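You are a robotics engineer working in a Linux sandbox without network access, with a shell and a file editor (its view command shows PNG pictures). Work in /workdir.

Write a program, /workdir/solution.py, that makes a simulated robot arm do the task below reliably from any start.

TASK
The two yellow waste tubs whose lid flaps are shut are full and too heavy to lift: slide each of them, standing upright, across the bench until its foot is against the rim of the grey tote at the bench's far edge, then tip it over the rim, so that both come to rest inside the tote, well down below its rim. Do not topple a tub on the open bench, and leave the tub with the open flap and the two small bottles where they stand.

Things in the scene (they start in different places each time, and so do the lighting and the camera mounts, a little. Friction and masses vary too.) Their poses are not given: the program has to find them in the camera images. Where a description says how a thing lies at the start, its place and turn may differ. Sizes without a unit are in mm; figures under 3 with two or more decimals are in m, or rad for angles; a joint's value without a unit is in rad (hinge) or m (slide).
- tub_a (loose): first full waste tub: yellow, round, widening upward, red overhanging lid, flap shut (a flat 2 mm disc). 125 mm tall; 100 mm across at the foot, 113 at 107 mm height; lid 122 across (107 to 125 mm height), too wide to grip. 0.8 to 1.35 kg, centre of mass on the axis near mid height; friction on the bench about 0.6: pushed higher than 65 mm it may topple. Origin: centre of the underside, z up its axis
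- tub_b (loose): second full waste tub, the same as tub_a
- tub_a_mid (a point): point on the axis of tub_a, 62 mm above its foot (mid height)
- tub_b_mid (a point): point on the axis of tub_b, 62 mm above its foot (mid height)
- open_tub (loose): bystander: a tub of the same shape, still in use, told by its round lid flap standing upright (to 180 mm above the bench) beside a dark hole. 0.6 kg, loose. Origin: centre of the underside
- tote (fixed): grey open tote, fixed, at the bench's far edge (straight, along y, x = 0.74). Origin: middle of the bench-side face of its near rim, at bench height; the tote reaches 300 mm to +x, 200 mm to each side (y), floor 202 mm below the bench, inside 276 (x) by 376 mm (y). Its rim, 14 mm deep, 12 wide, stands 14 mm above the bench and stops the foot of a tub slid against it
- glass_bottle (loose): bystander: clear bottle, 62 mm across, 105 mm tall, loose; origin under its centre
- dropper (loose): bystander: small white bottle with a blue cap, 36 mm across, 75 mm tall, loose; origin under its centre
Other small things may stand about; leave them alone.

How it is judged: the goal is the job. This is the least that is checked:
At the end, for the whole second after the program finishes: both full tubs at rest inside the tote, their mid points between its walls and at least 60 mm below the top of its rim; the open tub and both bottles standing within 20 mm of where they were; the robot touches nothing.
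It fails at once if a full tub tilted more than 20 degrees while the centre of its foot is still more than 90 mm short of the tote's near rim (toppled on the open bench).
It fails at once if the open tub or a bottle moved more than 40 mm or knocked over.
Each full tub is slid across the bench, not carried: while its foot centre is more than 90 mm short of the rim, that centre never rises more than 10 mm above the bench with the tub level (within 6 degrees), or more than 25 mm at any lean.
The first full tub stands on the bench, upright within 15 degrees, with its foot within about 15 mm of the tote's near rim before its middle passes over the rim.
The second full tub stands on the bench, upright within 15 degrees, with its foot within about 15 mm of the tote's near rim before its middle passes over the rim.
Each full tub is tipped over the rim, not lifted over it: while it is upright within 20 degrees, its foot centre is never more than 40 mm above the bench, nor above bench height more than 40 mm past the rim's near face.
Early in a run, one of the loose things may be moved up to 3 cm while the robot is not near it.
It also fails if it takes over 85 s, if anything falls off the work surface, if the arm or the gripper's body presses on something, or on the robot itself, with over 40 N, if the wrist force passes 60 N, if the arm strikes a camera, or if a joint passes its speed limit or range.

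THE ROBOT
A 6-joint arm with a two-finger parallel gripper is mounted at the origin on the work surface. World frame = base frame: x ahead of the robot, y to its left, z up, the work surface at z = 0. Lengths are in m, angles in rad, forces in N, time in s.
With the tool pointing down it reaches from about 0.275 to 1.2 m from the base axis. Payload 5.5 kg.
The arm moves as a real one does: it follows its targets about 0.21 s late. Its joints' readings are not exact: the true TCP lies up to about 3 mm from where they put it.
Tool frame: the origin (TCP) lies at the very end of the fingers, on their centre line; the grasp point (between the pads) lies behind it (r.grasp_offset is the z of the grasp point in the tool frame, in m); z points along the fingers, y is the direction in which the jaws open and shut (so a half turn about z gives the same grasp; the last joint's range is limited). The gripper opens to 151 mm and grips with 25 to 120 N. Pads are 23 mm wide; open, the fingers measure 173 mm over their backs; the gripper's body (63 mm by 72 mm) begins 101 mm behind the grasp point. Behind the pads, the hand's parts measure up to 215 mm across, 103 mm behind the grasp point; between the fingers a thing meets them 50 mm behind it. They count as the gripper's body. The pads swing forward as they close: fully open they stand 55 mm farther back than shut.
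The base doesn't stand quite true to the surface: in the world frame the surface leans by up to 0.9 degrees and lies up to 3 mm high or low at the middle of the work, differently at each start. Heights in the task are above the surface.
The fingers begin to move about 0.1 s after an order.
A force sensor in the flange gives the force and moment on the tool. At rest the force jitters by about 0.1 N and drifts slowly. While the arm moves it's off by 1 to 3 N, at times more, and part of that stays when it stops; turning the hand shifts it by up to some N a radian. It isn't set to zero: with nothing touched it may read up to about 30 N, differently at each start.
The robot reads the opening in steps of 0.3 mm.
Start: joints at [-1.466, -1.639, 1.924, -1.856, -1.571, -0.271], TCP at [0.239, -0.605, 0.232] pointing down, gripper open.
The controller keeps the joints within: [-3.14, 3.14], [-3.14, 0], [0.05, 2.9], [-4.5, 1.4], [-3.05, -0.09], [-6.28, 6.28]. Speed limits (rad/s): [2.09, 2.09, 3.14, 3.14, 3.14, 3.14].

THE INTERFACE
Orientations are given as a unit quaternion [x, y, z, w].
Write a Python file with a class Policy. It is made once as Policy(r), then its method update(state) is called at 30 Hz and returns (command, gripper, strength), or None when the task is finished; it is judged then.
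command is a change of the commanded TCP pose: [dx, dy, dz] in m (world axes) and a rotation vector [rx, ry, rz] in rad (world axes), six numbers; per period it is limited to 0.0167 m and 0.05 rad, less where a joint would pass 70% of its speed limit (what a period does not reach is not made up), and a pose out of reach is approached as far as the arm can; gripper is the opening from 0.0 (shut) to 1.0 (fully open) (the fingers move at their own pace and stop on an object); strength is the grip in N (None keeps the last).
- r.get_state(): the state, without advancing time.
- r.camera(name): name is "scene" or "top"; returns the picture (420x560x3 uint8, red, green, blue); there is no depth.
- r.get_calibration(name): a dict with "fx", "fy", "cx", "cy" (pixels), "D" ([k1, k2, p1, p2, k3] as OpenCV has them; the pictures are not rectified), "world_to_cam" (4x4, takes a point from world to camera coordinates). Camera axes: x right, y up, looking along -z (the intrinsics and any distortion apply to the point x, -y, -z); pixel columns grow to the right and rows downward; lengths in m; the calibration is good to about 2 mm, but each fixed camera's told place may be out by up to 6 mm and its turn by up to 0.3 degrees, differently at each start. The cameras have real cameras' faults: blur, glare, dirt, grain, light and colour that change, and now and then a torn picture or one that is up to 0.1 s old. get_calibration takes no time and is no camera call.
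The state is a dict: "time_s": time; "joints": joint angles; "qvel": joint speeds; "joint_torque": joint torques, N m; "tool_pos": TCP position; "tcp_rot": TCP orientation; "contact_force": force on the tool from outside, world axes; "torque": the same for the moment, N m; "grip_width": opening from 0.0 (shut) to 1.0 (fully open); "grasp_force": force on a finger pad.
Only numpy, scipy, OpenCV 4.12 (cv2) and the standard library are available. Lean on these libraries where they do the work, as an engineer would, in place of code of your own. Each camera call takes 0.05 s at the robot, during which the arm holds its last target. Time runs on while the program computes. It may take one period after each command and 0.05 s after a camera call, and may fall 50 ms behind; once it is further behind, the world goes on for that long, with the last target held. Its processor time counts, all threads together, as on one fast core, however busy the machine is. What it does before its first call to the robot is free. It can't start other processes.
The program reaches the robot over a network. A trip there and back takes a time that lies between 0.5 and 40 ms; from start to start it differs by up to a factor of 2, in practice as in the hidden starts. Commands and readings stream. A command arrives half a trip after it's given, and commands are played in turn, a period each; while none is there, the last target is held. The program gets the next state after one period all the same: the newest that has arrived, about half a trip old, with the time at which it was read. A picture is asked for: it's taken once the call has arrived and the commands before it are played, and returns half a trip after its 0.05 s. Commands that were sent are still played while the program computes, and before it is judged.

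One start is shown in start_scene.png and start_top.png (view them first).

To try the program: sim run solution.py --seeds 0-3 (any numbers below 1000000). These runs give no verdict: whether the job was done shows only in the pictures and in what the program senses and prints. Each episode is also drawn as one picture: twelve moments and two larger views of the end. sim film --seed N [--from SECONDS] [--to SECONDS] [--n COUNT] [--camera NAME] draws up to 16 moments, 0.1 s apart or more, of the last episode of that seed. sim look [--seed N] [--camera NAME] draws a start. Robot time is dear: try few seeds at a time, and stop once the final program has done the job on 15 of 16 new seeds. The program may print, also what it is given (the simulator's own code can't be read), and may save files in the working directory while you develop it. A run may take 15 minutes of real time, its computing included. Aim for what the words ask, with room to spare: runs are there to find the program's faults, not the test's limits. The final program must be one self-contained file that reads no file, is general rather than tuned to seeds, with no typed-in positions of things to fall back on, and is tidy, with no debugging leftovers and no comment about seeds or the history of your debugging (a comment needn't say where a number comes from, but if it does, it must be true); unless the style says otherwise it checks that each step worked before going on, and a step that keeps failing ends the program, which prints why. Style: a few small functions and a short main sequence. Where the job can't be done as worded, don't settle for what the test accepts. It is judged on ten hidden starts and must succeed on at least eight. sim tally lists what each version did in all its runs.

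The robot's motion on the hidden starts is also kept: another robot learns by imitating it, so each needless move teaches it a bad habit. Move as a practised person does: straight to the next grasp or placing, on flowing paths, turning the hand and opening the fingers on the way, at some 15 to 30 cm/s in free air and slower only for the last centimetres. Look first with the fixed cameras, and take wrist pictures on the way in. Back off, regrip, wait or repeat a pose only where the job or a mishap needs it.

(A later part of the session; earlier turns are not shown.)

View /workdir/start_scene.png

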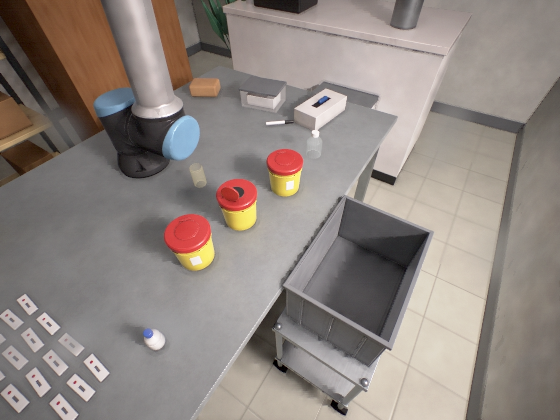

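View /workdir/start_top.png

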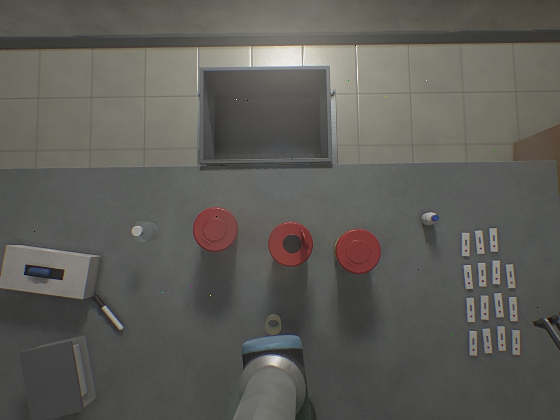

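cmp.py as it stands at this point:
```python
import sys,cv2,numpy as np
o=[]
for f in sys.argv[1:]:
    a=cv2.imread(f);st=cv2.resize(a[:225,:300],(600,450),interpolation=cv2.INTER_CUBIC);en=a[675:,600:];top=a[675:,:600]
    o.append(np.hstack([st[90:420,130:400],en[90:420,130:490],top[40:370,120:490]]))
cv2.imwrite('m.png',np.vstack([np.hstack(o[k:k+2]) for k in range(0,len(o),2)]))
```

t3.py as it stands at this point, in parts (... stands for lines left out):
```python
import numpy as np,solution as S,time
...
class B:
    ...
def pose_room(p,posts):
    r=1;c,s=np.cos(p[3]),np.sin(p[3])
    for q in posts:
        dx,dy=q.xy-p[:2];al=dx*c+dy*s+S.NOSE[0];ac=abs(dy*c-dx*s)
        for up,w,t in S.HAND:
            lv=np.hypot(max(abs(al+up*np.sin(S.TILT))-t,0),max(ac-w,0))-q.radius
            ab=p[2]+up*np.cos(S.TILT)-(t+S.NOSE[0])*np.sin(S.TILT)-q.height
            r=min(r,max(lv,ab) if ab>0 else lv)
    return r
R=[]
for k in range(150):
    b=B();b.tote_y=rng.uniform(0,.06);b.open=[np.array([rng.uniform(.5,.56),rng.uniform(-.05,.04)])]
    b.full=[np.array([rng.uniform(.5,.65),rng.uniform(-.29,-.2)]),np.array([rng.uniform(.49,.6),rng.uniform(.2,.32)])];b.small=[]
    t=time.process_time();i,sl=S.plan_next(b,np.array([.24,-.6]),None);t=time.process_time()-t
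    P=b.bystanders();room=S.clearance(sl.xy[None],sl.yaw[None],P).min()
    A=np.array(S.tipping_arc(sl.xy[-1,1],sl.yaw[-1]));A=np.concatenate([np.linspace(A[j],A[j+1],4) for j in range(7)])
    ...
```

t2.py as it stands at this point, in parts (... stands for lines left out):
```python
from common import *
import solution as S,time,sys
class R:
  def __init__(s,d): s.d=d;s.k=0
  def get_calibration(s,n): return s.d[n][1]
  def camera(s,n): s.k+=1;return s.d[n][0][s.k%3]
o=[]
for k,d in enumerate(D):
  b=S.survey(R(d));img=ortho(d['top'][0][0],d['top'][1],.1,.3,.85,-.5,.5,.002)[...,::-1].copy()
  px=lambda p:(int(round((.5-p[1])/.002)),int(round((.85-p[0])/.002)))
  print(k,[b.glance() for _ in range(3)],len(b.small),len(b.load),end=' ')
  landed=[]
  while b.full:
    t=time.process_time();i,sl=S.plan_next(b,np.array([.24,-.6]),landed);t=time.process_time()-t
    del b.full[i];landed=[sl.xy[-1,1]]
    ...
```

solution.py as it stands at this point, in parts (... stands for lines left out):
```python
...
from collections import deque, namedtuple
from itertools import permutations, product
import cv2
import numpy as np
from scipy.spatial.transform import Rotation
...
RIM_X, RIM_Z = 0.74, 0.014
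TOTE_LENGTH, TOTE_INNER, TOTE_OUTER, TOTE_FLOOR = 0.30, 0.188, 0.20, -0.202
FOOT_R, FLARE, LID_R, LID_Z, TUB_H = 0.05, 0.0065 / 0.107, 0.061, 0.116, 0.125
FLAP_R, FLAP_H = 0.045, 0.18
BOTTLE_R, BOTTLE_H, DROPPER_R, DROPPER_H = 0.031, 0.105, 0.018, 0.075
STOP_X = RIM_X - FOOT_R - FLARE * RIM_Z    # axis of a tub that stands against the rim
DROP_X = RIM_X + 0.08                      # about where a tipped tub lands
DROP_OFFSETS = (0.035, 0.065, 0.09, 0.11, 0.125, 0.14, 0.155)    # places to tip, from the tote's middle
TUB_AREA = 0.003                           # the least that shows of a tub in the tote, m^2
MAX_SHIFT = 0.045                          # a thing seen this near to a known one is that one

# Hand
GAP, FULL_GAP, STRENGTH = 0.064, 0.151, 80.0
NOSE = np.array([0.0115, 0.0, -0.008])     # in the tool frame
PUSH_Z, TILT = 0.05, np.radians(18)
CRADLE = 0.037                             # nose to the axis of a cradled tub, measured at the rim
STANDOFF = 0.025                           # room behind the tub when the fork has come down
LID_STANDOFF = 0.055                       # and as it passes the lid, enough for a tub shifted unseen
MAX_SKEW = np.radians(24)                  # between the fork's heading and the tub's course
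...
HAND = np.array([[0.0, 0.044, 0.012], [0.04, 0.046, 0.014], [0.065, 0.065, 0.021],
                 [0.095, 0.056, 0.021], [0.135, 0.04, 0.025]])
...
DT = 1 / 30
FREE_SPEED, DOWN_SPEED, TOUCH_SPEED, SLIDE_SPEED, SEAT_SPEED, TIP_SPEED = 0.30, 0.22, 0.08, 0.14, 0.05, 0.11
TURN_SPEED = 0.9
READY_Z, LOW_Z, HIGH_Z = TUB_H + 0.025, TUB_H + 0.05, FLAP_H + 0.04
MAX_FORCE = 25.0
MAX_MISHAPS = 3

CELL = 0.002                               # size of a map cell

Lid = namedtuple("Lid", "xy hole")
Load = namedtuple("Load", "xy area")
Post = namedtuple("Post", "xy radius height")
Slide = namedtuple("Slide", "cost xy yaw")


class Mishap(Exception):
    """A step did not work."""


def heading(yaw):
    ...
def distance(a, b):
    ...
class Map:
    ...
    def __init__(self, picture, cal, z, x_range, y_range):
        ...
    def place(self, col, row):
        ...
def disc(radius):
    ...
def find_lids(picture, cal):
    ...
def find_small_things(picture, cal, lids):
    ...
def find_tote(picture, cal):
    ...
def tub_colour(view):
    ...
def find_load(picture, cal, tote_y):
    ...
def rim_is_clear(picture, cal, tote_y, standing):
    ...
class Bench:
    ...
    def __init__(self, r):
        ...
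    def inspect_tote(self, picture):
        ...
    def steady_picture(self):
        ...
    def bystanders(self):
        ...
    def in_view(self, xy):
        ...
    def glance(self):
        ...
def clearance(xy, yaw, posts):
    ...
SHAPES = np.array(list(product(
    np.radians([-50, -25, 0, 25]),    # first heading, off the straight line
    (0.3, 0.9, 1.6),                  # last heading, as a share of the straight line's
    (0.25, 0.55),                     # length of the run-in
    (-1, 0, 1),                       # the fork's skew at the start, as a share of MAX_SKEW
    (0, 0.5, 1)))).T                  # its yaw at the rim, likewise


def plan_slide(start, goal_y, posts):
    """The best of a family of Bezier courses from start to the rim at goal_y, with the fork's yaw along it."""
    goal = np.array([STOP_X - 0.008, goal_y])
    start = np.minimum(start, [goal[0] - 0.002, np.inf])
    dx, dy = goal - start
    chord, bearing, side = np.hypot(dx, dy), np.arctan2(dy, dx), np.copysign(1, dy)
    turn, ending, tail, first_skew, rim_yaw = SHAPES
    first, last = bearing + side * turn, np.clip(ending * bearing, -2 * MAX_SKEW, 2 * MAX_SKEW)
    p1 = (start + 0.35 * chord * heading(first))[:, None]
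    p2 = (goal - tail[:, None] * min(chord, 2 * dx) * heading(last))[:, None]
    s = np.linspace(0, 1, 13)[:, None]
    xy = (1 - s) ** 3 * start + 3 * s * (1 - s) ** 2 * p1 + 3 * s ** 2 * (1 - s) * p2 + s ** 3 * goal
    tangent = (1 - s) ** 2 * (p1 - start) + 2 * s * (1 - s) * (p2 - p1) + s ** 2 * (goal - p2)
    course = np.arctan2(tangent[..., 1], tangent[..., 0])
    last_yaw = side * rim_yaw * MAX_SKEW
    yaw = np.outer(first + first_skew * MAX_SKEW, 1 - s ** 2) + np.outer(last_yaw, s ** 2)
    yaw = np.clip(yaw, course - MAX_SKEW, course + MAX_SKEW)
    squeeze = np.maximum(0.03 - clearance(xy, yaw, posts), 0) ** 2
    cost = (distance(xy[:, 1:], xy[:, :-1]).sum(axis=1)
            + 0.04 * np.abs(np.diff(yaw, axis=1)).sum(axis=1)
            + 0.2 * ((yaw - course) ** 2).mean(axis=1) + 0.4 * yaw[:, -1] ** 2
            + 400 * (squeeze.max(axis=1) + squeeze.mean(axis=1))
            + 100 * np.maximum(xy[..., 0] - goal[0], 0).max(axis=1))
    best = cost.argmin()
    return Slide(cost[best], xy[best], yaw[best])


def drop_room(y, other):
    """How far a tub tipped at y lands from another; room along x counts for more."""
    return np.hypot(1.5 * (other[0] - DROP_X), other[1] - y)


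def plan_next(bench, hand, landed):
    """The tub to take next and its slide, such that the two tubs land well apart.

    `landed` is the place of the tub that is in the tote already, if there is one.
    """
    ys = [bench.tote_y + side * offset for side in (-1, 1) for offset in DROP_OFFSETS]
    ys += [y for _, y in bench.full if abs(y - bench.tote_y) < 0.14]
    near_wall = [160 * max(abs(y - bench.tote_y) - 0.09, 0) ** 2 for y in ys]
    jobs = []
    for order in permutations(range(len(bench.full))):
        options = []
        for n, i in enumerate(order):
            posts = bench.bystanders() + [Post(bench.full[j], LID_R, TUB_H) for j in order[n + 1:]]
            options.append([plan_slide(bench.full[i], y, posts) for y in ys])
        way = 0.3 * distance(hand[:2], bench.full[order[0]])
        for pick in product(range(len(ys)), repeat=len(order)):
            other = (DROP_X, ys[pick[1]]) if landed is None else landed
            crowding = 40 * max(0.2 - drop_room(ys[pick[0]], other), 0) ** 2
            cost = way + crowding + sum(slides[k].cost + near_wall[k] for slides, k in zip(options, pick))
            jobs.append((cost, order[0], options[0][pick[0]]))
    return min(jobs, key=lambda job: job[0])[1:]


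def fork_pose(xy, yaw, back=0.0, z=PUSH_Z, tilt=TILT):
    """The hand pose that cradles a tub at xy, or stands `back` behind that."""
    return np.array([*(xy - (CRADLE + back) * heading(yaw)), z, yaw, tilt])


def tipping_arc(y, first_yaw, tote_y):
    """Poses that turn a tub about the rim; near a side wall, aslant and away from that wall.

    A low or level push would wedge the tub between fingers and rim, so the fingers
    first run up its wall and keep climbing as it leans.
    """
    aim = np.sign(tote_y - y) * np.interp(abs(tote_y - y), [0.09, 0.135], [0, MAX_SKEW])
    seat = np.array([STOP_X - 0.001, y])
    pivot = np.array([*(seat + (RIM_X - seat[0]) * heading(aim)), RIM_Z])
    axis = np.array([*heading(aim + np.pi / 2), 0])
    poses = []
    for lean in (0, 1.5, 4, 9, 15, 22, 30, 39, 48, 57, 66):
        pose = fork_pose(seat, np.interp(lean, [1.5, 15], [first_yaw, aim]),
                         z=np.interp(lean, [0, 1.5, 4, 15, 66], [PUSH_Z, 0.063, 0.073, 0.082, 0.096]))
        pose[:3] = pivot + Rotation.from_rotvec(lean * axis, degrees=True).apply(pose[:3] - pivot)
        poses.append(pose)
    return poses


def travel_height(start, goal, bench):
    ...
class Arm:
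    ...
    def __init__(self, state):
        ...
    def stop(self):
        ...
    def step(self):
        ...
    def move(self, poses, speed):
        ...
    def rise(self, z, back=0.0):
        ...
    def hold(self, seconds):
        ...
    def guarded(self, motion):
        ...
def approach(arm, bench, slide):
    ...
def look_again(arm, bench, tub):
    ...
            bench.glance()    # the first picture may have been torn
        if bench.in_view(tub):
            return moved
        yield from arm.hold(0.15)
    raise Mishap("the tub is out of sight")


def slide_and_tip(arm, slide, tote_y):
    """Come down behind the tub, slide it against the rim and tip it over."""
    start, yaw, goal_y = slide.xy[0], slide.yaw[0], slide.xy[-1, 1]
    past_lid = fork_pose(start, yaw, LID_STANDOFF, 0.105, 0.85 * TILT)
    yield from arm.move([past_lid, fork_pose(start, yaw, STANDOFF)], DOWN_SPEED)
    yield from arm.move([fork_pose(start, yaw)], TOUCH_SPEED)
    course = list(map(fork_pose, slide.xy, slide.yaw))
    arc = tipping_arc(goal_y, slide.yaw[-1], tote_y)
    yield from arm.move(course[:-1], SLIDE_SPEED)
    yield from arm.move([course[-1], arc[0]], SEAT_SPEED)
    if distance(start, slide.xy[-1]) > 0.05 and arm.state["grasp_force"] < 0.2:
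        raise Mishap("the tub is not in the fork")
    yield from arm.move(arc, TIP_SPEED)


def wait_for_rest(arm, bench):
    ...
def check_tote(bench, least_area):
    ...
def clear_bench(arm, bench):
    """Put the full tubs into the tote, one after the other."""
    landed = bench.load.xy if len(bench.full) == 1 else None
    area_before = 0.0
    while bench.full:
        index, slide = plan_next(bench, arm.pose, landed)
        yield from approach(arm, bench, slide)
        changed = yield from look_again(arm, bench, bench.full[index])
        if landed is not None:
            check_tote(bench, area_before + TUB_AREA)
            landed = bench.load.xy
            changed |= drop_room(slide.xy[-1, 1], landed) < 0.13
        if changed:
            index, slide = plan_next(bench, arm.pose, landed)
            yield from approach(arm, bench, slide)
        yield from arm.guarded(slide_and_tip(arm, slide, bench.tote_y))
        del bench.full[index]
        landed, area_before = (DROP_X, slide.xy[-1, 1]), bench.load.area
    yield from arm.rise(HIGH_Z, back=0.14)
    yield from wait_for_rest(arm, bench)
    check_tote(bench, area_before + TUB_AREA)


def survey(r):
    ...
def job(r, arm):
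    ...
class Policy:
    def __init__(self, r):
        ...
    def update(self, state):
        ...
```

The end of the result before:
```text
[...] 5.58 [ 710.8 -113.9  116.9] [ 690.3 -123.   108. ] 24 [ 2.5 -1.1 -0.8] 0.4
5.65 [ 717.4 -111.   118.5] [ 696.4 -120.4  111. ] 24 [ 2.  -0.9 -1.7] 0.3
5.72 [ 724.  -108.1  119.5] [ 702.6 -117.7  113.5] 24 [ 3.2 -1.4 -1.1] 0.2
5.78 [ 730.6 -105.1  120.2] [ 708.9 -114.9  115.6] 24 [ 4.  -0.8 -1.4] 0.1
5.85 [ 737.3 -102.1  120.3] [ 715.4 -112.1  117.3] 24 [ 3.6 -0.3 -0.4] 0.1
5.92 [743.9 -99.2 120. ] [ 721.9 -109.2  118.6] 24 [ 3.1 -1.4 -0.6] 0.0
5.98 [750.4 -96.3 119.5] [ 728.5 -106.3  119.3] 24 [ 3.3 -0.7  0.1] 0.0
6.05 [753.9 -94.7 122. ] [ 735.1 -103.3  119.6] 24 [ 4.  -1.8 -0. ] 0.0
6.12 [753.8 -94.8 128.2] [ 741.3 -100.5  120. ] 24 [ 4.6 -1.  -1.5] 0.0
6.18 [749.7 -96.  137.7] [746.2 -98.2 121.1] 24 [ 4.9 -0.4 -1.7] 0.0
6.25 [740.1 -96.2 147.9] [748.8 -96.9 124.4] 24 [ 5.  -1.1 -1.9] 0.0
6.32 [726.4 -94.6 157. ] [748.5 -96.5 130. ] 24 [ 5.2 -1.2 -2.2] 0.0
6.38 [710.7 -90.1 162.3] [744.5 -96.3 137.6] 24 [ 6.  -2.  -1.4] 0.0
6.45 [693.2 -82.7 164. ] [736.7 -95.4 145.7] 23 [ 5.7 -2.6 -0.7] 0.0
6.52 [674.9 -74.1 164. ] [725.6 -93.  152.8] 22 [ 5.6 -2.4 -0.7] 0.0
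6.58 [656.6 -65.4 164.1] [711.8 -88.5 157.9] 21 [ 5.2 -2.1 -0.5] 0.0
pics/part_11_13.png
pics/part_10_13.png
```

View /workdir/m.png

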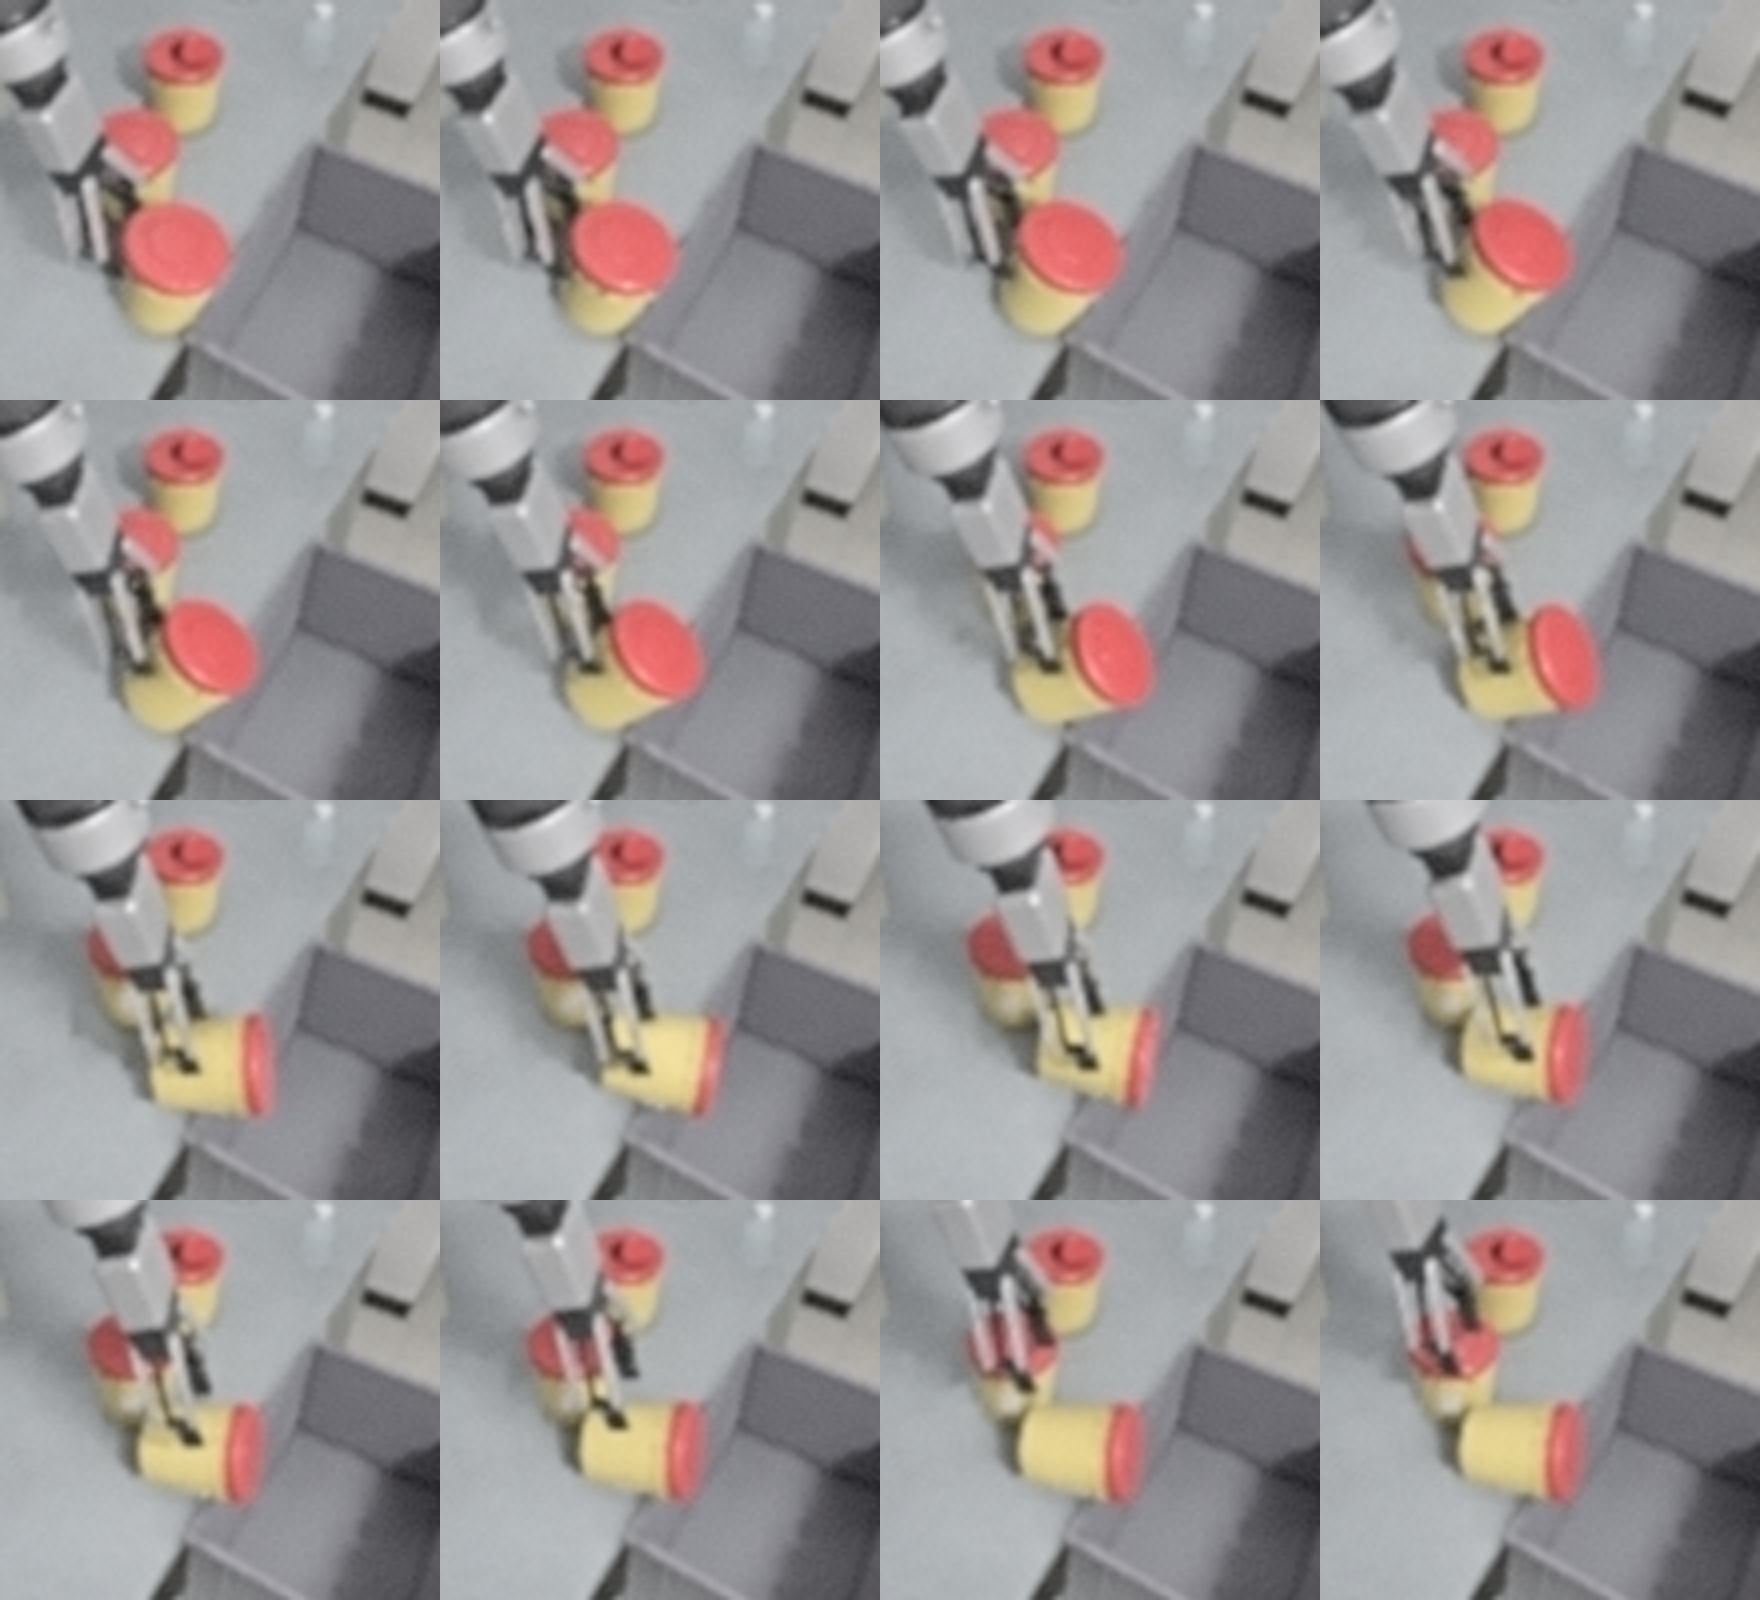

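```bash
cd /workdir; python3 - <<'E'
s=open('solution.py').read()
def rep(a,b):
    global s
    assert s.count(a)==1,a
    s=s.replace(a,b)
rep('"cost xy yaw"','"cost xy yaw aim"')
rep("TUB_AREA =","FREE_DROP = 0.11                           # up to this offset a tub falls clear of the side walls\nTUB_AREA =")
rep('''def plan_slide(start, goal_y, posts):
    """The best of a family of Bezier courses from start to the rim at goal_y, with the fork's yaw along it."""
    goal = np.array([STOP_X - 0.008, goal_y])
''','''def plan_slide(start, tote_y, offset, posts):
    """The best of a family of Bezier courses from start to a place on the rim, with the fork's yaw along it.

    The slide's aim is the heading to tip along: square to the rim, or aslant, away from a near side wall.
    """
    aim = -np.sign(offset) * np.interp(abs(offset), [FREE_DROP, 0.14], [0, MAX_SKEW])
    goal = np.array([STOP_X - 0.008, tote_y + offset])
''')
rep("0.4 * yaw[:, -1] ** 2","0.4 * (yaw[:, -1] - aim) ** 2")
rep("xy[best], yaw[best])","xy[best], yaw[best], aim)")
i=s.index("    ys = [bench.tote_y + side");j=s.index("    jobs = []")
s=s[:i]+'''    offsets = [side * offset for side in (-1, 1) for offset in DROP_OFFSETS]
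    offsets += [y - bench.tote_y for _, y in bench.full if abs(y - bench.tote_y) < 0.14]
    near_wall = 160 * np.maximum(np.abs(offsets) - 0.09, 0) ** 2
    ys = bench.tote_y + np.clip(offsets, -FREE_DROP, FREE_DROP)
'''+s[j:]
rep("plan_slide(bench.full[i], y, posts) for y in ys]","plan_slide(bench.full[i], bench.tote_y, offset, posts) for offset in offsets]")
rep("def tipping_arc(y, first_yaw, tote_y):","def tipping_arc(y, first_yaw, aim):")
rep("Poses that turn a tub about the rim; near a side wall, aslant and away from that wall.","Poses that turn a tub over the rim, along the heading `aim`.")
rep("    aim = np.sign(tote_y - y) * np.interp(abs(tote_y - y), [0.09, 0.135], [0, MAX_SKEW])\n","")
rep("def slide_and_tip(arm, slide, tote_y)","def slide_and_tip(arm, slide)")
rep("slide.yaw[-1], tote_y)","slide.yaw[-1], slide.aim)")
rep("slide_and_tip(arm, slide, bench.tote_y)","slide_and_tip(arm, slide)")
rep('"""How far a tub tipped at y lands from another;','"""How far a tub that lands at y is from another;')
open('solution.py','w').write(s)
E
sed -i 's/sl.yaw\[-1\]));A=/sl.yaw[-1],sl.aim));A=/' t3.py; sed -i 's/landed=\[\]/landed=None/; s/landed=\[sl.xy\[-1,1\]\]/landed=(.82,sl.xy[-1,1])/; s/landed\[0\]/landed[1]/' t2.py; python3 t3.py | sed -n '1,6p;$p'; python3 t2.py | cut -c1-130; awk 'length>120' solution.py; cp solution.py v2.py; sim run solution.py --seeds 200-207 | grep -v -e printed -e drawn;  python3 cmp.py pics/film_*_20[0-7].png
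```

View /workdir/m.png

```text
[[-0.004  0.002  0.018 24.    -0.14   0.521 -0.035  0.06   0.052]
 [-0.003  0.002  0.018 24.    -0.155  0.53  -0.042  0.051  0.051]
 [-0.002  0.003  0.019 24.    -0.155  0.534 -0.042  0.046  0.054]
 [-0.002  0.001  0.017 24.    -0.155  0.551 -0.043  0.034  0.057]
 [-0.002  0.002  0.018 24.    -0.155  0.547 -0.028  0.05   0.056]
 [-0.001  0.005  0.016 24.    -0.11   0.513 -0.043  0.049  0.05 ]
[0.047 0.    0.   ] [0. 0. 0.]
0 [False, False, False] 3 2 | off -0.035 room 0.027 yaw -38..-24 t 0.07 | off 0.110 room 0.034 yaw -56..0 t 0.01 
1 [False, False, False] 2 2 | off -0.065 room 0.023 yaw -25..-12 t 0.06 | off 0.110 room 0.050 yaw -45..0 t 0.01 
2 [False, False, False] 2 2 | off -0.140 room 0.015 yaw 36..24 t 0.07 | off 0.090 room 0.020 yaw -5..-23 t 0.02 
3 [False, False, False] 3 2 | off -0.110 room 0.031 yaw 22..12 t 0.06 | off 0.065 room 0.028 yaw 20..12 t 0.01 
4 [False, False, False] 2 2 | off -0.090 room 0.024 yaw 47..18 t 0.06 | off 0.125 room 0.020 yaw -50..-24 t 0.02 
5 [False, False, False] 3 2 | off 0.090 room 0.026 yaw 48..12 t 0.06 | off -0.090 room 0.031 yaw 30..0 t 0.01 
6 [False, False, False] 2 2 | off -0.035 room 0.025 yaw -7..-12 t 0.06 | off 0.110 room 0.043 yaw -48..0 t 0.01 
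7 [False, False, False] 2 2 | off -0.090 room 0.027 yaw -3..-12 t 0.06 | off 0.090 room 0.050 yaw -10..0 t 0.01 
8 [False, False, False] 3 2 | off -0.090 room 0.050 yaw 38..0 t 0.06 | off 0.090 room 0.033 yaw 6..12 t 0.01 
9 [False, False, False] 2 2 | off -0.090 room 0.029 yaw -28..-1 t 0.06 | off 0.090 room 0.035 yaw -51..0 t 0.01 
10 [False, False, False] 2 2 | off -0.090 room 0.050 yaw -4..0 t 0.05 | off 0.090 room 0.050 yaw -20..0 t 0.01 
11 [False, False, False] 3 2 | off -0.090 room 0.025 yaw 43..14 t 0.07 | off 0.090 room 0.030 yaw -28..0 t 0.01 
12 [False, False, False] 3 2 | off -0.125 room 0.012 yaw 52..24 t 0.07 | off 0.090 room 0.030 yaw -28..0 t 0.02 
13 [False, False, False] 3 2 | off 0.035 room 0.028 yaw 24..15 t 0.06 | off -0.110 room 0.050 yaw 36..0 t 0.01 
14 [False, False, False] 3 2 | off -0.035 room 0.029 yaw -41..0 t 0.06 | off 0.110 room 0.038 yaw -56..0 t 0.01 
15 [False, False, False] 3 2 | off -0.110 room 0.025 yaw 58..12 t 0.05 | off 0.065 room 0.040 yaw 26..0 t 0.01 
16 [False, False, False] 2 2 | off -0.110 room 0.024 yaw 34..12 t 0.06 | off 0.125 room 0.030 yaw -45..-24 t 0.02 
17 [False, False, False] 2 2 | off -0.090 room 0.029 yaw 27..24 t 0.06 | off 0.110 room 0.025 yaw -57..-24 t 0.01 
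18 [False, False, False] 3 2 | off -0.090 room 0.007 yaw 80..0 t 0.06 | off 0.090 room 0.014 yaw -13..0 t 0.01 
19 [False, False, False] 3 2 | off -0.090 room 0.027 yaw 51..12 t 0.07 | off 0.090 room 0.029 yaw -46..-12 t 0.02 
seed 200: ran (16.41 s)
  peaks (forces smoothed over 0.04 s; joint_speed as a share of its limit): {'wrist_N': 5.97, 'joint_speed': 0.36}
    Both full tubs are in the tote.
seed 201: ran (16.12 s)
  peaks (forces smoothed over 0.04 s; joint_speed as a share of its limit): {'wrist_N': 7.57, 'joint_speed': 0.31}
    Both full tubs are in the tote.
seed 202: ran (15.0 s)
  peaks (forces smoothed over 0.04 s; joint_speed as a share of its limit): {'wrist_N': 5.16, 'joint_speed': 0.39}
    Both full tubs are in the tote.
seed 203: ran (16.15 s)
  peaks (forces smoothed over 0.04 s; joint_speed as a share of its limit): {'wrist_N': 5.63, 'joint_speed': 0.41}
    Both full tubs are in the tote.
seed 204: ran (16.38 s)
  peaks (forces smoothed over 0.04 s; joint_speed as a share of its limit): {'wrist_N': 6.16, 'joint_speed': 0.31}
    Both full tubs are in the tote.
seed 205: ran (18.2 s)
  peaks (forces smoothed over 0.04 s; joint_speed as a share of its limit): {'wrist_N': 7.54, 'joint_speed': 0.38}
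    Both full tubs are in the tote.
seed 206: ran (16.48 s)
  peaks (forces smoothed over 0.04 s; joint_speed as a share of its limit): {'wrist_N': 6.46, 'joint_speed': 0.37}
    Both full tubs are in the tote.
seed 207: ran (21.96 s)
  peaks (forces smoothed over 0.04 s; joint_speed as a share of its limit): {'wrist_N': 6.01, 'joint_speed': 0.42}
    Both full tubs are in the tote.
8 run
```

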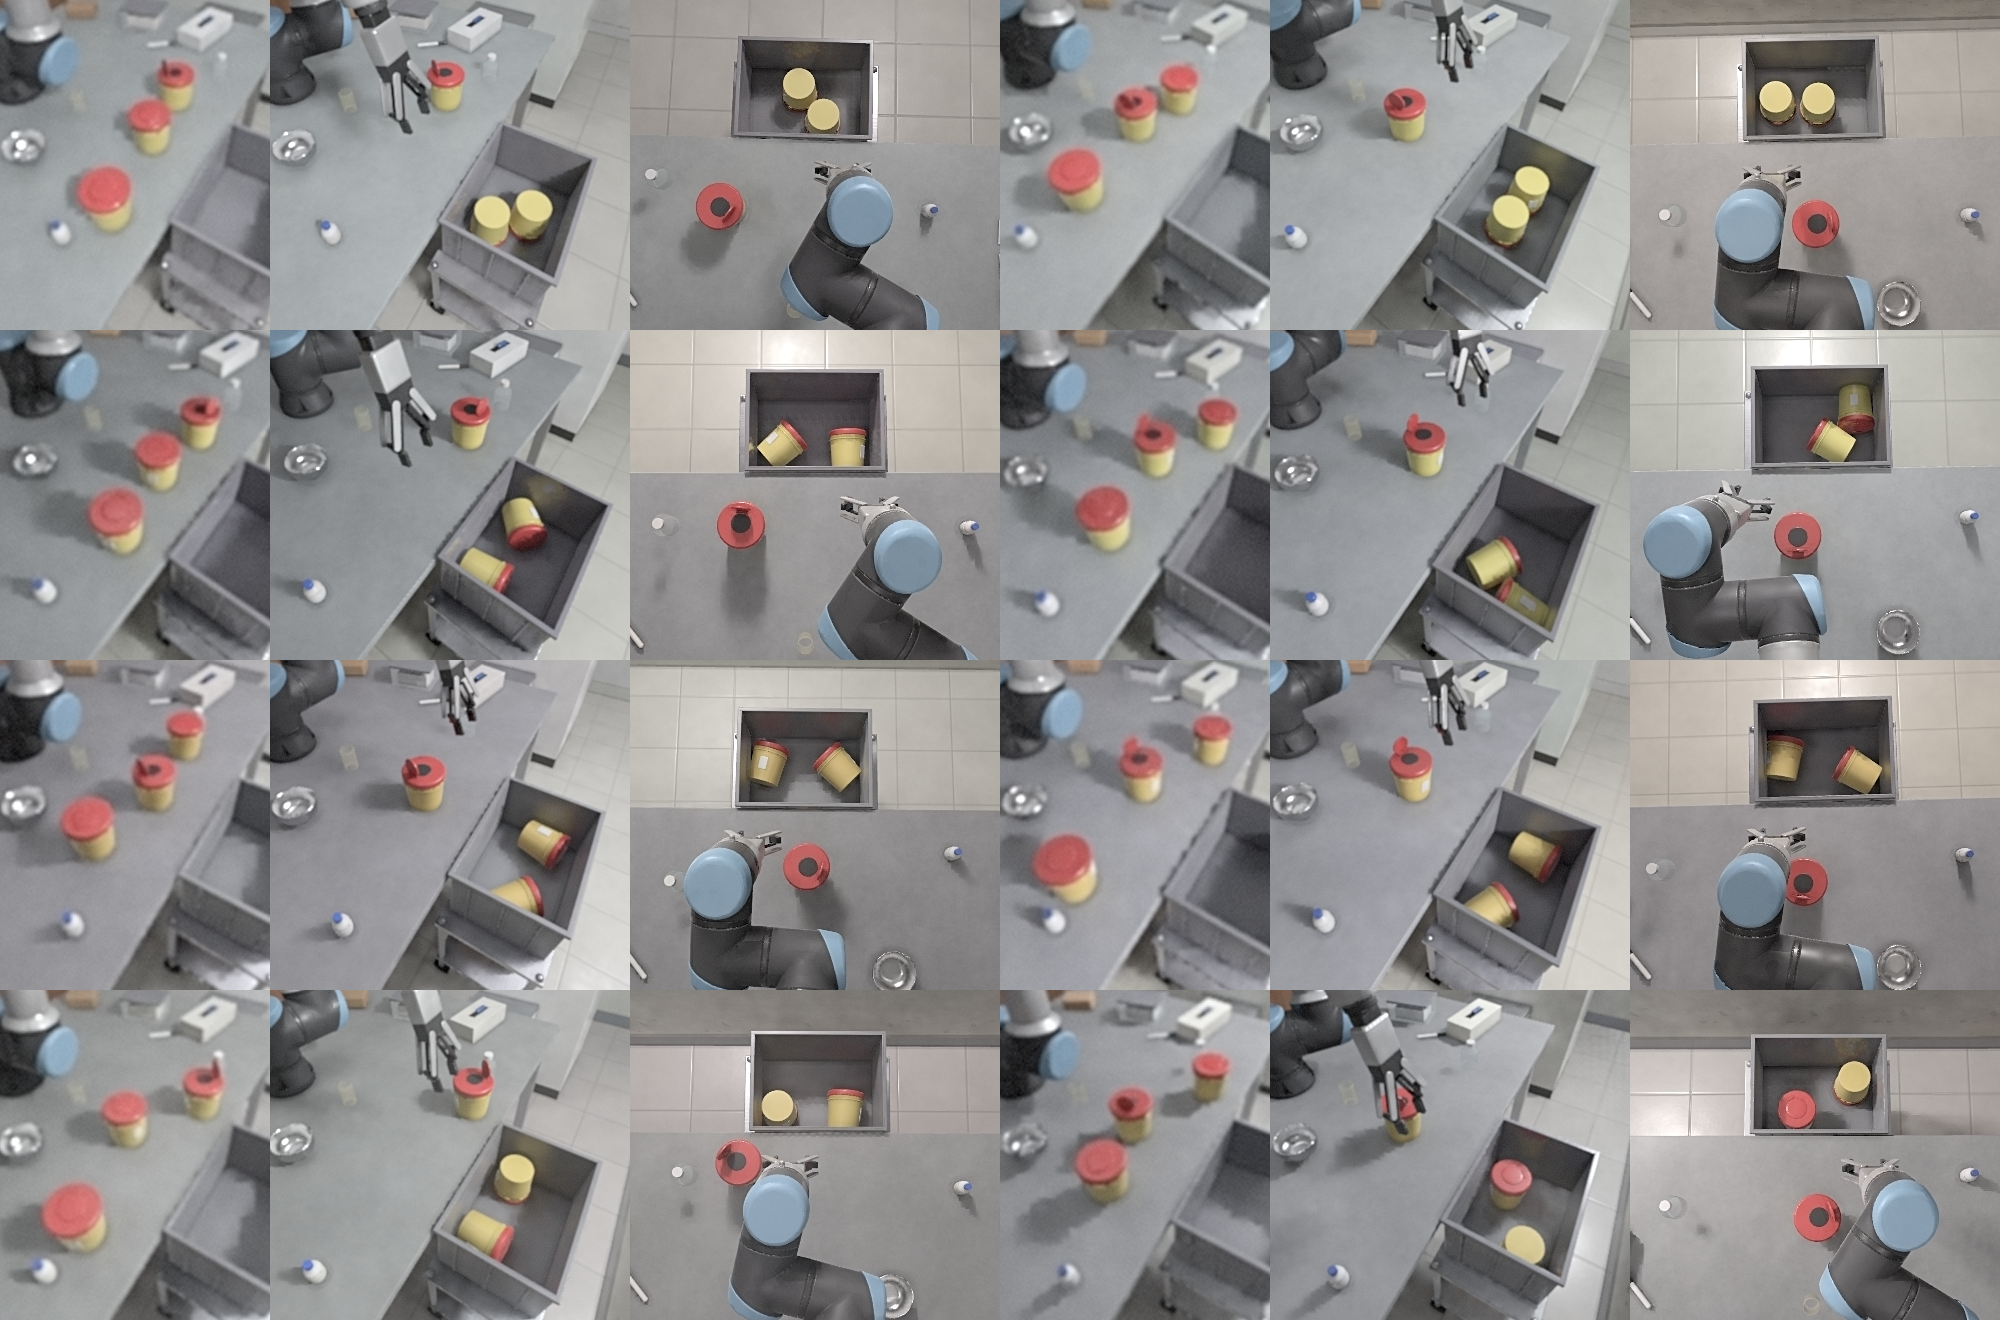

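```bash
cd /workdir; sim run solution.py --seeds 208-215 | grep -v -e printed -e drawn; cat > ov.py <<'E'
import cv2,numpy as np,subprocess,glob,sys
o=[]
for s in range(int(sys.argv[1]),int(sys.argv[2])+1):
    f=subprocess.run(f'sim look --seed {s} --camera top',shell=True,capture_output=True,text=True).stdout.split()[-1]
    a=cv2.resize(cv2.imread(f),(600,450));b=cv2.imread(glob.glob(f'pics/film_*_{s}.png')[0])[675:,:600].copy()
    B,G,R=cv2.split(cv2.GaussianBlur(a,(0,0),.8).astype('f4'));w=np.minimum(np.minimum(B,G),R)
    m=((R>1.4*G)&(R-G>2.5*(G-B)))|(w>1.3*cv2.medianBlur(np.clip(w,np.median(w[200:320]),255).astype('u1'),41))|(B>1.5*R)
    m[:190]=0
    b=cv2.resize(b,None,fx=2,fy=2,interpolation=cv2.INTER_CUBIC);m=cv2.resize(m.astype('u1')*255,None,fx=2,fy=2)>127
    cv2.drawContours(b,cv2.findContours(m.astype('u1'),cv2.RETR_EXTERNAL,cv2.CHAIN_APPROX_NONE)[0],-1,(0,255,0),1)
    b=cv2.resize(b[130:720,200:1000],(600,442),interpolation=cv2.INTER_AREA);cv2.putText(b,str(s),(5,25),0,.8,(0,255,255),2);o.append(b)
cv2.imwrite(sys.argv[3],np.vstack([np.hstack(o[k:k+4]) for k in range(0,len(o),4)]))
E
python3 ov.py 200 207 a.png; python3 ov.py 208 215 b.png
```

View /workdir/a.png

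View /workdir/b.png

```text
seed 208: ran (16.3 s, 0.05 s of it while the program computed)
  peaks (forces smoothed over 0.04 s; joint_speed as a share of its limit): {'wrist_N': 5.91, 'joint_speed': 0.39}
    Both full tubs are in the tote.
seed 209: ran (15.95 s)
  peaks (forces smoothed over 0.04 s; joint_speed as a share of its limit): {'wrist_N': 6.34, 'joint_speed': 0.39}
    Both full tubs are in the tote.
seed 210: ran (16.04 s, 0.07 s of it while the program computed)
  peaks (forces smoothed over 0.04 s; joint_speed as a share of its limit): {'wrist_N': 7.15, 'joint_speed': 0.37}
    Both full tubs are in the tote.
seed 211: ran (16.76 s)
  peaks (forces smoothed over 0.04 s; joint_speed as a share of its limit): {'wrist_N': 6.63, 'joint_speed': 0.39}
    Both full tubs are in the tote.
seed 212: ran (16.82 s)
  peaks (forces smoothed over 0.04 s; joint_speed as a share of its limit): {'wrist_N': 5.79, 'joint_speed': 0.44}
    Both full tubs are in the tote.
seed 213: ran (16.45 s)
  peaks (forces smoothed over 0.04 s; joint_speed as a share of its limit): {'wrist_N': 6.05, 'joint_speed': 0.41}
    Both full tubs are in the tote.
seed 214: ran (16.24 s, 0.1 s of it while the program computed)
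  peaks (forces smoothed over 0.04 s; joint_speed as a share of its limit): {'wrist_N': 4.92, 'joint_speed': 0.38}
    Both full tubs are in the tote.
seed 215: ran (18.49 s)
  peaks (forces smoothed over 0.04 s; joint_speed as a share of its limit): {'wrist_N': 4.91, 'joint_speed': 0.41}
    Both full tubs are in the tote.
8 run
```

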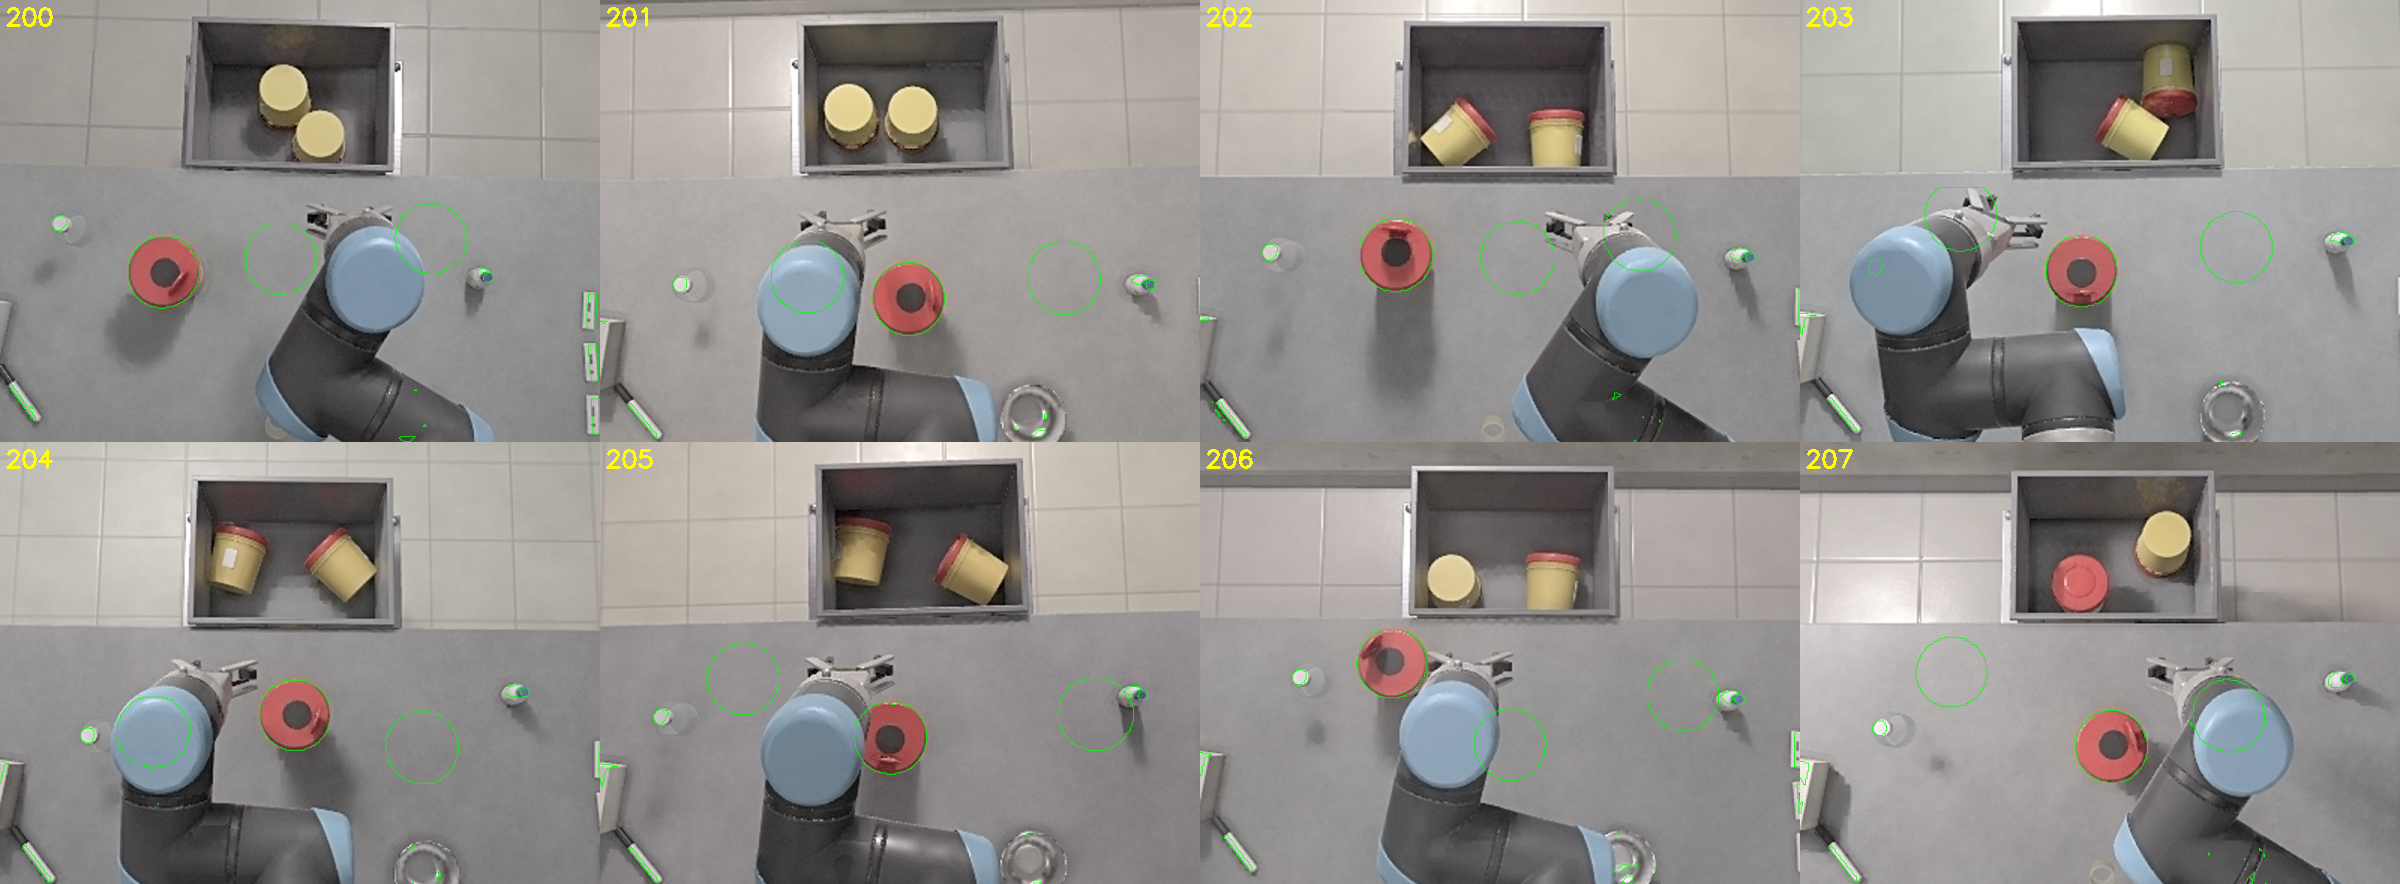

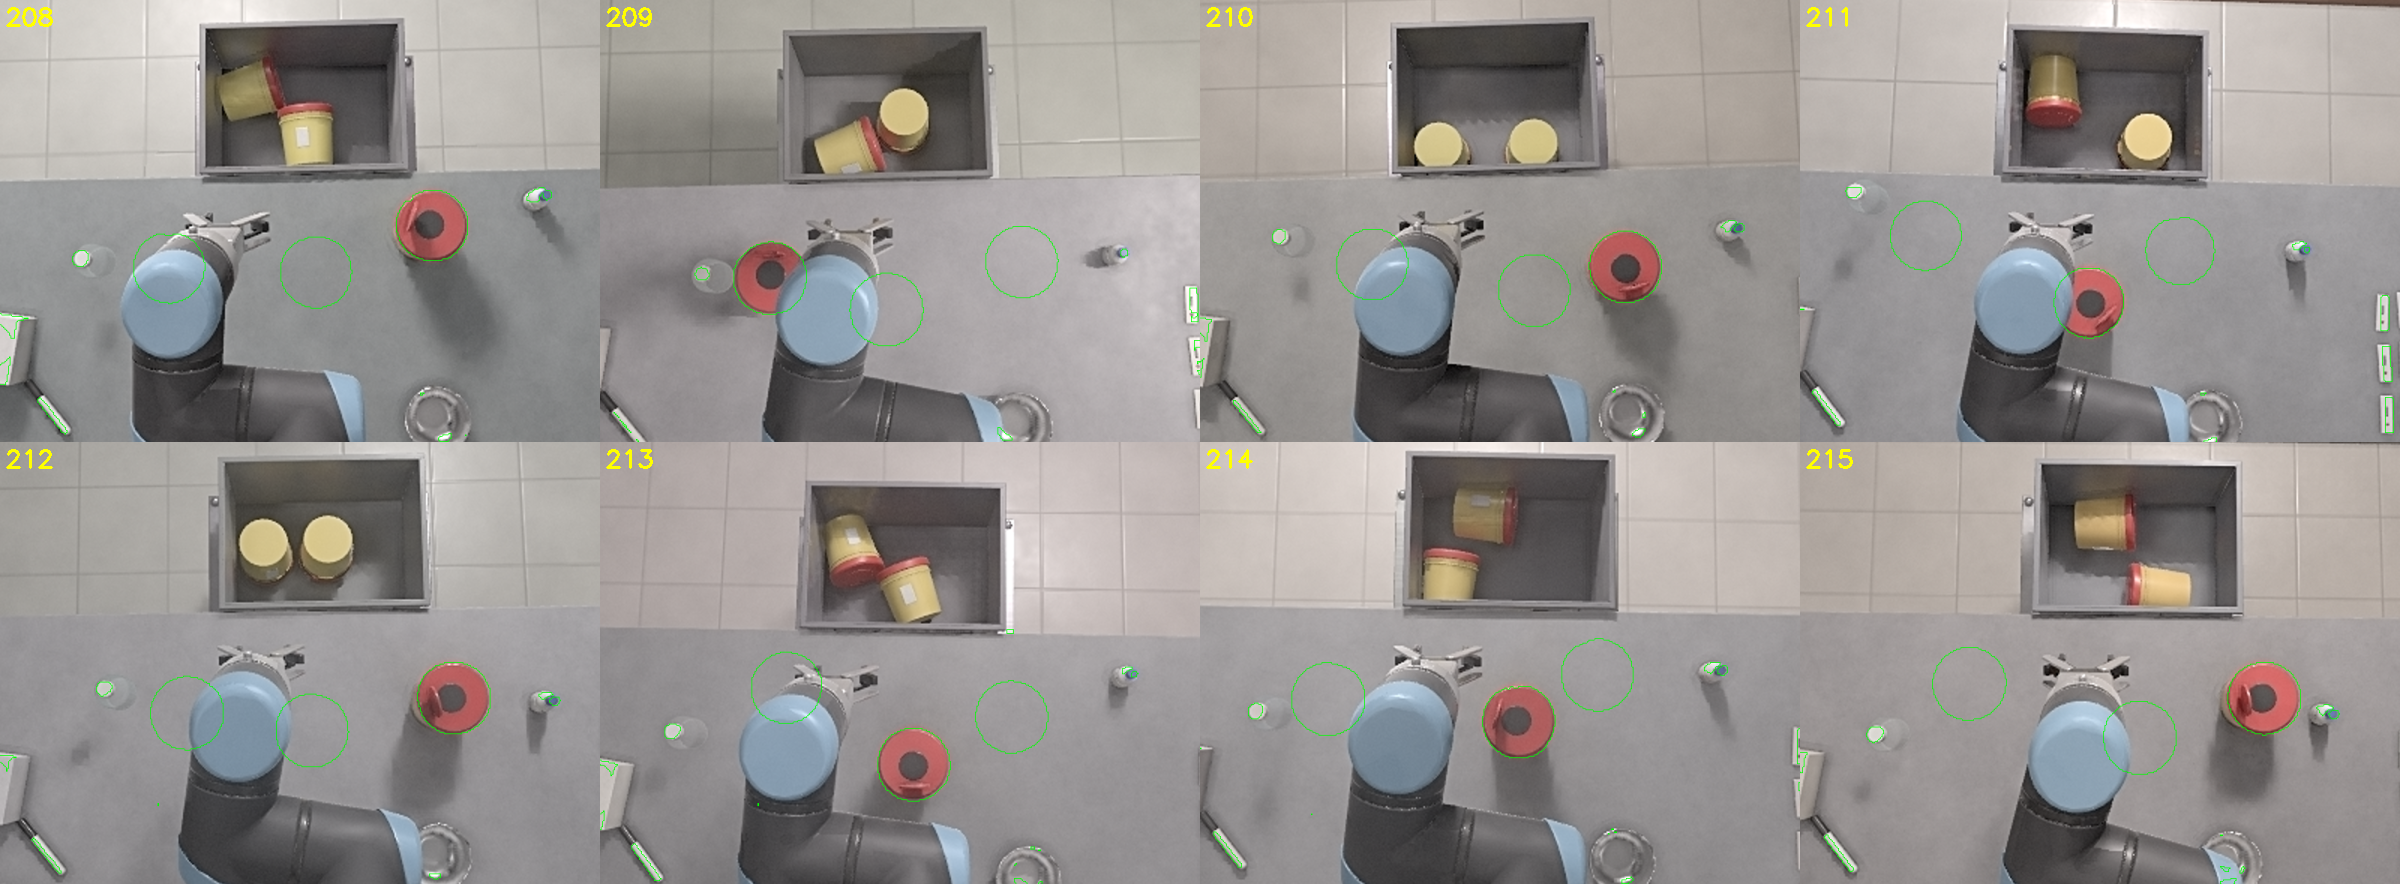

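```bash
cd /workdir; cmp solution.py v2.py && mkdir -p dev && mv data logs *.pkl a.png b.png m.png dev/ && for f in *.py; do [ $f != solution.py ] && mv $f dev/; done; rm -rf __pycache__; ls; sed -n 1,62p solution.py; grep -n -i -e seed -e 'open(' -e print solution.py; wc -l solution.py; sim tally | tail -15
```

```text
dev
pics
solution.py
start_scene.png
start_top.png
"""Slide the two full waste tubs to the tote's rim and tip them in.

The half-open fingers form a fork that cradles a tub low on its wall. The fork
steers the tub to the rim, then follows its wall up and over the rim.

A hand pose is (x, y, z, yaw, tilt): the place of the fork's nose, midway between
the front edges of the fingertips, its heading, and its lean from the vertical.
"""
from collections import deque, namedtuple
from itertools import permutations, product

import cv2
import numpy as np
from scipy.spatial.transform import Rotation

# Scene
RIM_X, RIM_Z = 0.74, 0.014
TOTE_LENGTH, TOTE_INNER, TOTE_OUTER, TOTE_FLOOR = 0.30, 0.188, 0.20, -0.202
FOOT_R, FLARE, LID_R, LID_Z, TUB_H = 0.05, 0.0065 / 0.107, 0.061, 0.116, 0.125
FLAP_R, FLAP_H = 0.045, 0.18
BOTTLE_R, BOTTLE_H, DROPPER_R, DROPPER_H = 0.031, 0.105, 0.018, 0.075
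STOP_X = RIM_X - FOOT_R - FLARE * RIM_Z    # axis of a tub that stands against the rim
DROP_X = RIM_X + 0.08                      # about where a tipped tub lands
DROP_OFFSETS = (0.035, 0.065, 0.09, 0.11, 0.125, 0.14, 0.155)    # places to tip, from the tote's middle
FREE_DROP = 0.11                           # up to this offset a tub falls clear of the side walls
TUB_AREA = 0.003                           # the least that shows of a tub in the tote, m^2
MAX_SHIFT = 0.045                          # a thing seen this near to a known one is that one

# Hand
GAP, FULL_GAP, STRENGTH = 0.064, 0.151, 80.0
NOSE = np.array([0.0115, 0.0, -0.008])     # in the tool frame
PUSH_Z, TILT = 0.05, np.radians(18)
CRADLE = 0.037                             # nose to the axis of a cradled tub, measured at the rim
STANDOFF = 0.025                           # room behind the tub when the fork has come down
LID_STANDOFF = 0.055                       # and as it passes the lid, enough for a tub shifted unseen
MAX_SKEW = np.radians(24)                  # between the fork's heading and the tub's course
# Slices through the hand: distance back from the fingertips, half width, half thickness
HAND = np.array([[0.0, 0.044, 0.012], [0.04, 0.046, 0.014], [0.065, 0.065, 0.021],
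                 [0.095, 0.056, 0.021], [0.135, 0.04, 0.025]])

# Motion
DT = 1 / 30
FREE_SPEED, DOWN_SPEED, TOUCH_SPEED, SLIDE_SPEED, SEAT_SPEED, TIP_SPEED = 0.30, 0.22, 0.08, 0.14, 0.05, 0.11
TURN_SPEED = 0.9
READY_Z, LOW_Z, HIGH_Z = TUB_H + 0.025, TUB_H + 0.05, FLAP_H + 0.04
MAX_FORCE = 25.0
MAX_MISHAPS = 3

CELL = 0.002                               # size of a map cell

Lid = namedtuple("Lid", "xy hole")
Load = namedtuple("Load", "xy area")
Post = namedtuple("Post", "xy radius height")
Slide = namedtuple("Slide", "cost xy yaw aim")


class Mishap(Exception):
    """A step did not work."""


def heading(yaw):
    return np.stack([np.cos(yaw), np.sin(yaw)], axis=-1)
449:    print("The tubs in the tote still seem to move.")
497:            print("Both full tubs are in the tote.")
500:            print(f"Mishap: {mishap}.")
506:    print(f"Giving up after {MAX_MISHAPS} mishaps.")
517 solution.py
versions 1-9: 53 runs
version 10, dev.py: 2 runs, on seeds 6-7; peak wrist force 7 N, highest fall 164 mm
version 11, solution.py: 8 runs, on seeds 100-107; peak wrist force 6 N, highest fall 151 mm
version 12, solution.py: 8 runs, on seeds 108-115; peak wrist force 7 N, highest fall 242 mm
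version 13, dev.py: 2 runs, on seeds 105,115; peak wrist force 6 N, highest fall 161 mm
version 14, dev.py: 3 runs, on seeds 1,105,115; peak wrist force 52 N, highest fall 154 mm
version 15, dev.py: 3 runs, on seeds 1,105,115; peak wrist force 39 N, highest fall 165 mm
version 16, dev.py: 1 runs, on seeds 105; peak wrist force 43 N, highest fall 0 mm
version 17, dev.py: 1 runs, on seeds 105; peak wrist force 6 N, highest fall 145 mm
version 18, dev2.py: 3 runs, on seeds 11-13; peak wrist force 7 N, highest fall 147 mm
version 19, dev.py: 1 runs, on seeds 105; peak wrist force 6 N, highest fall 153 mm
version 20, dev2.py: 3 runs, on seeds 11-13; peak wrist force 10 N, highest fall 150 mm
version 21, solution.py as it stands: 16 runs, on seeds 200-215; peak wrist force 8 N, highest fall 214 mm
```

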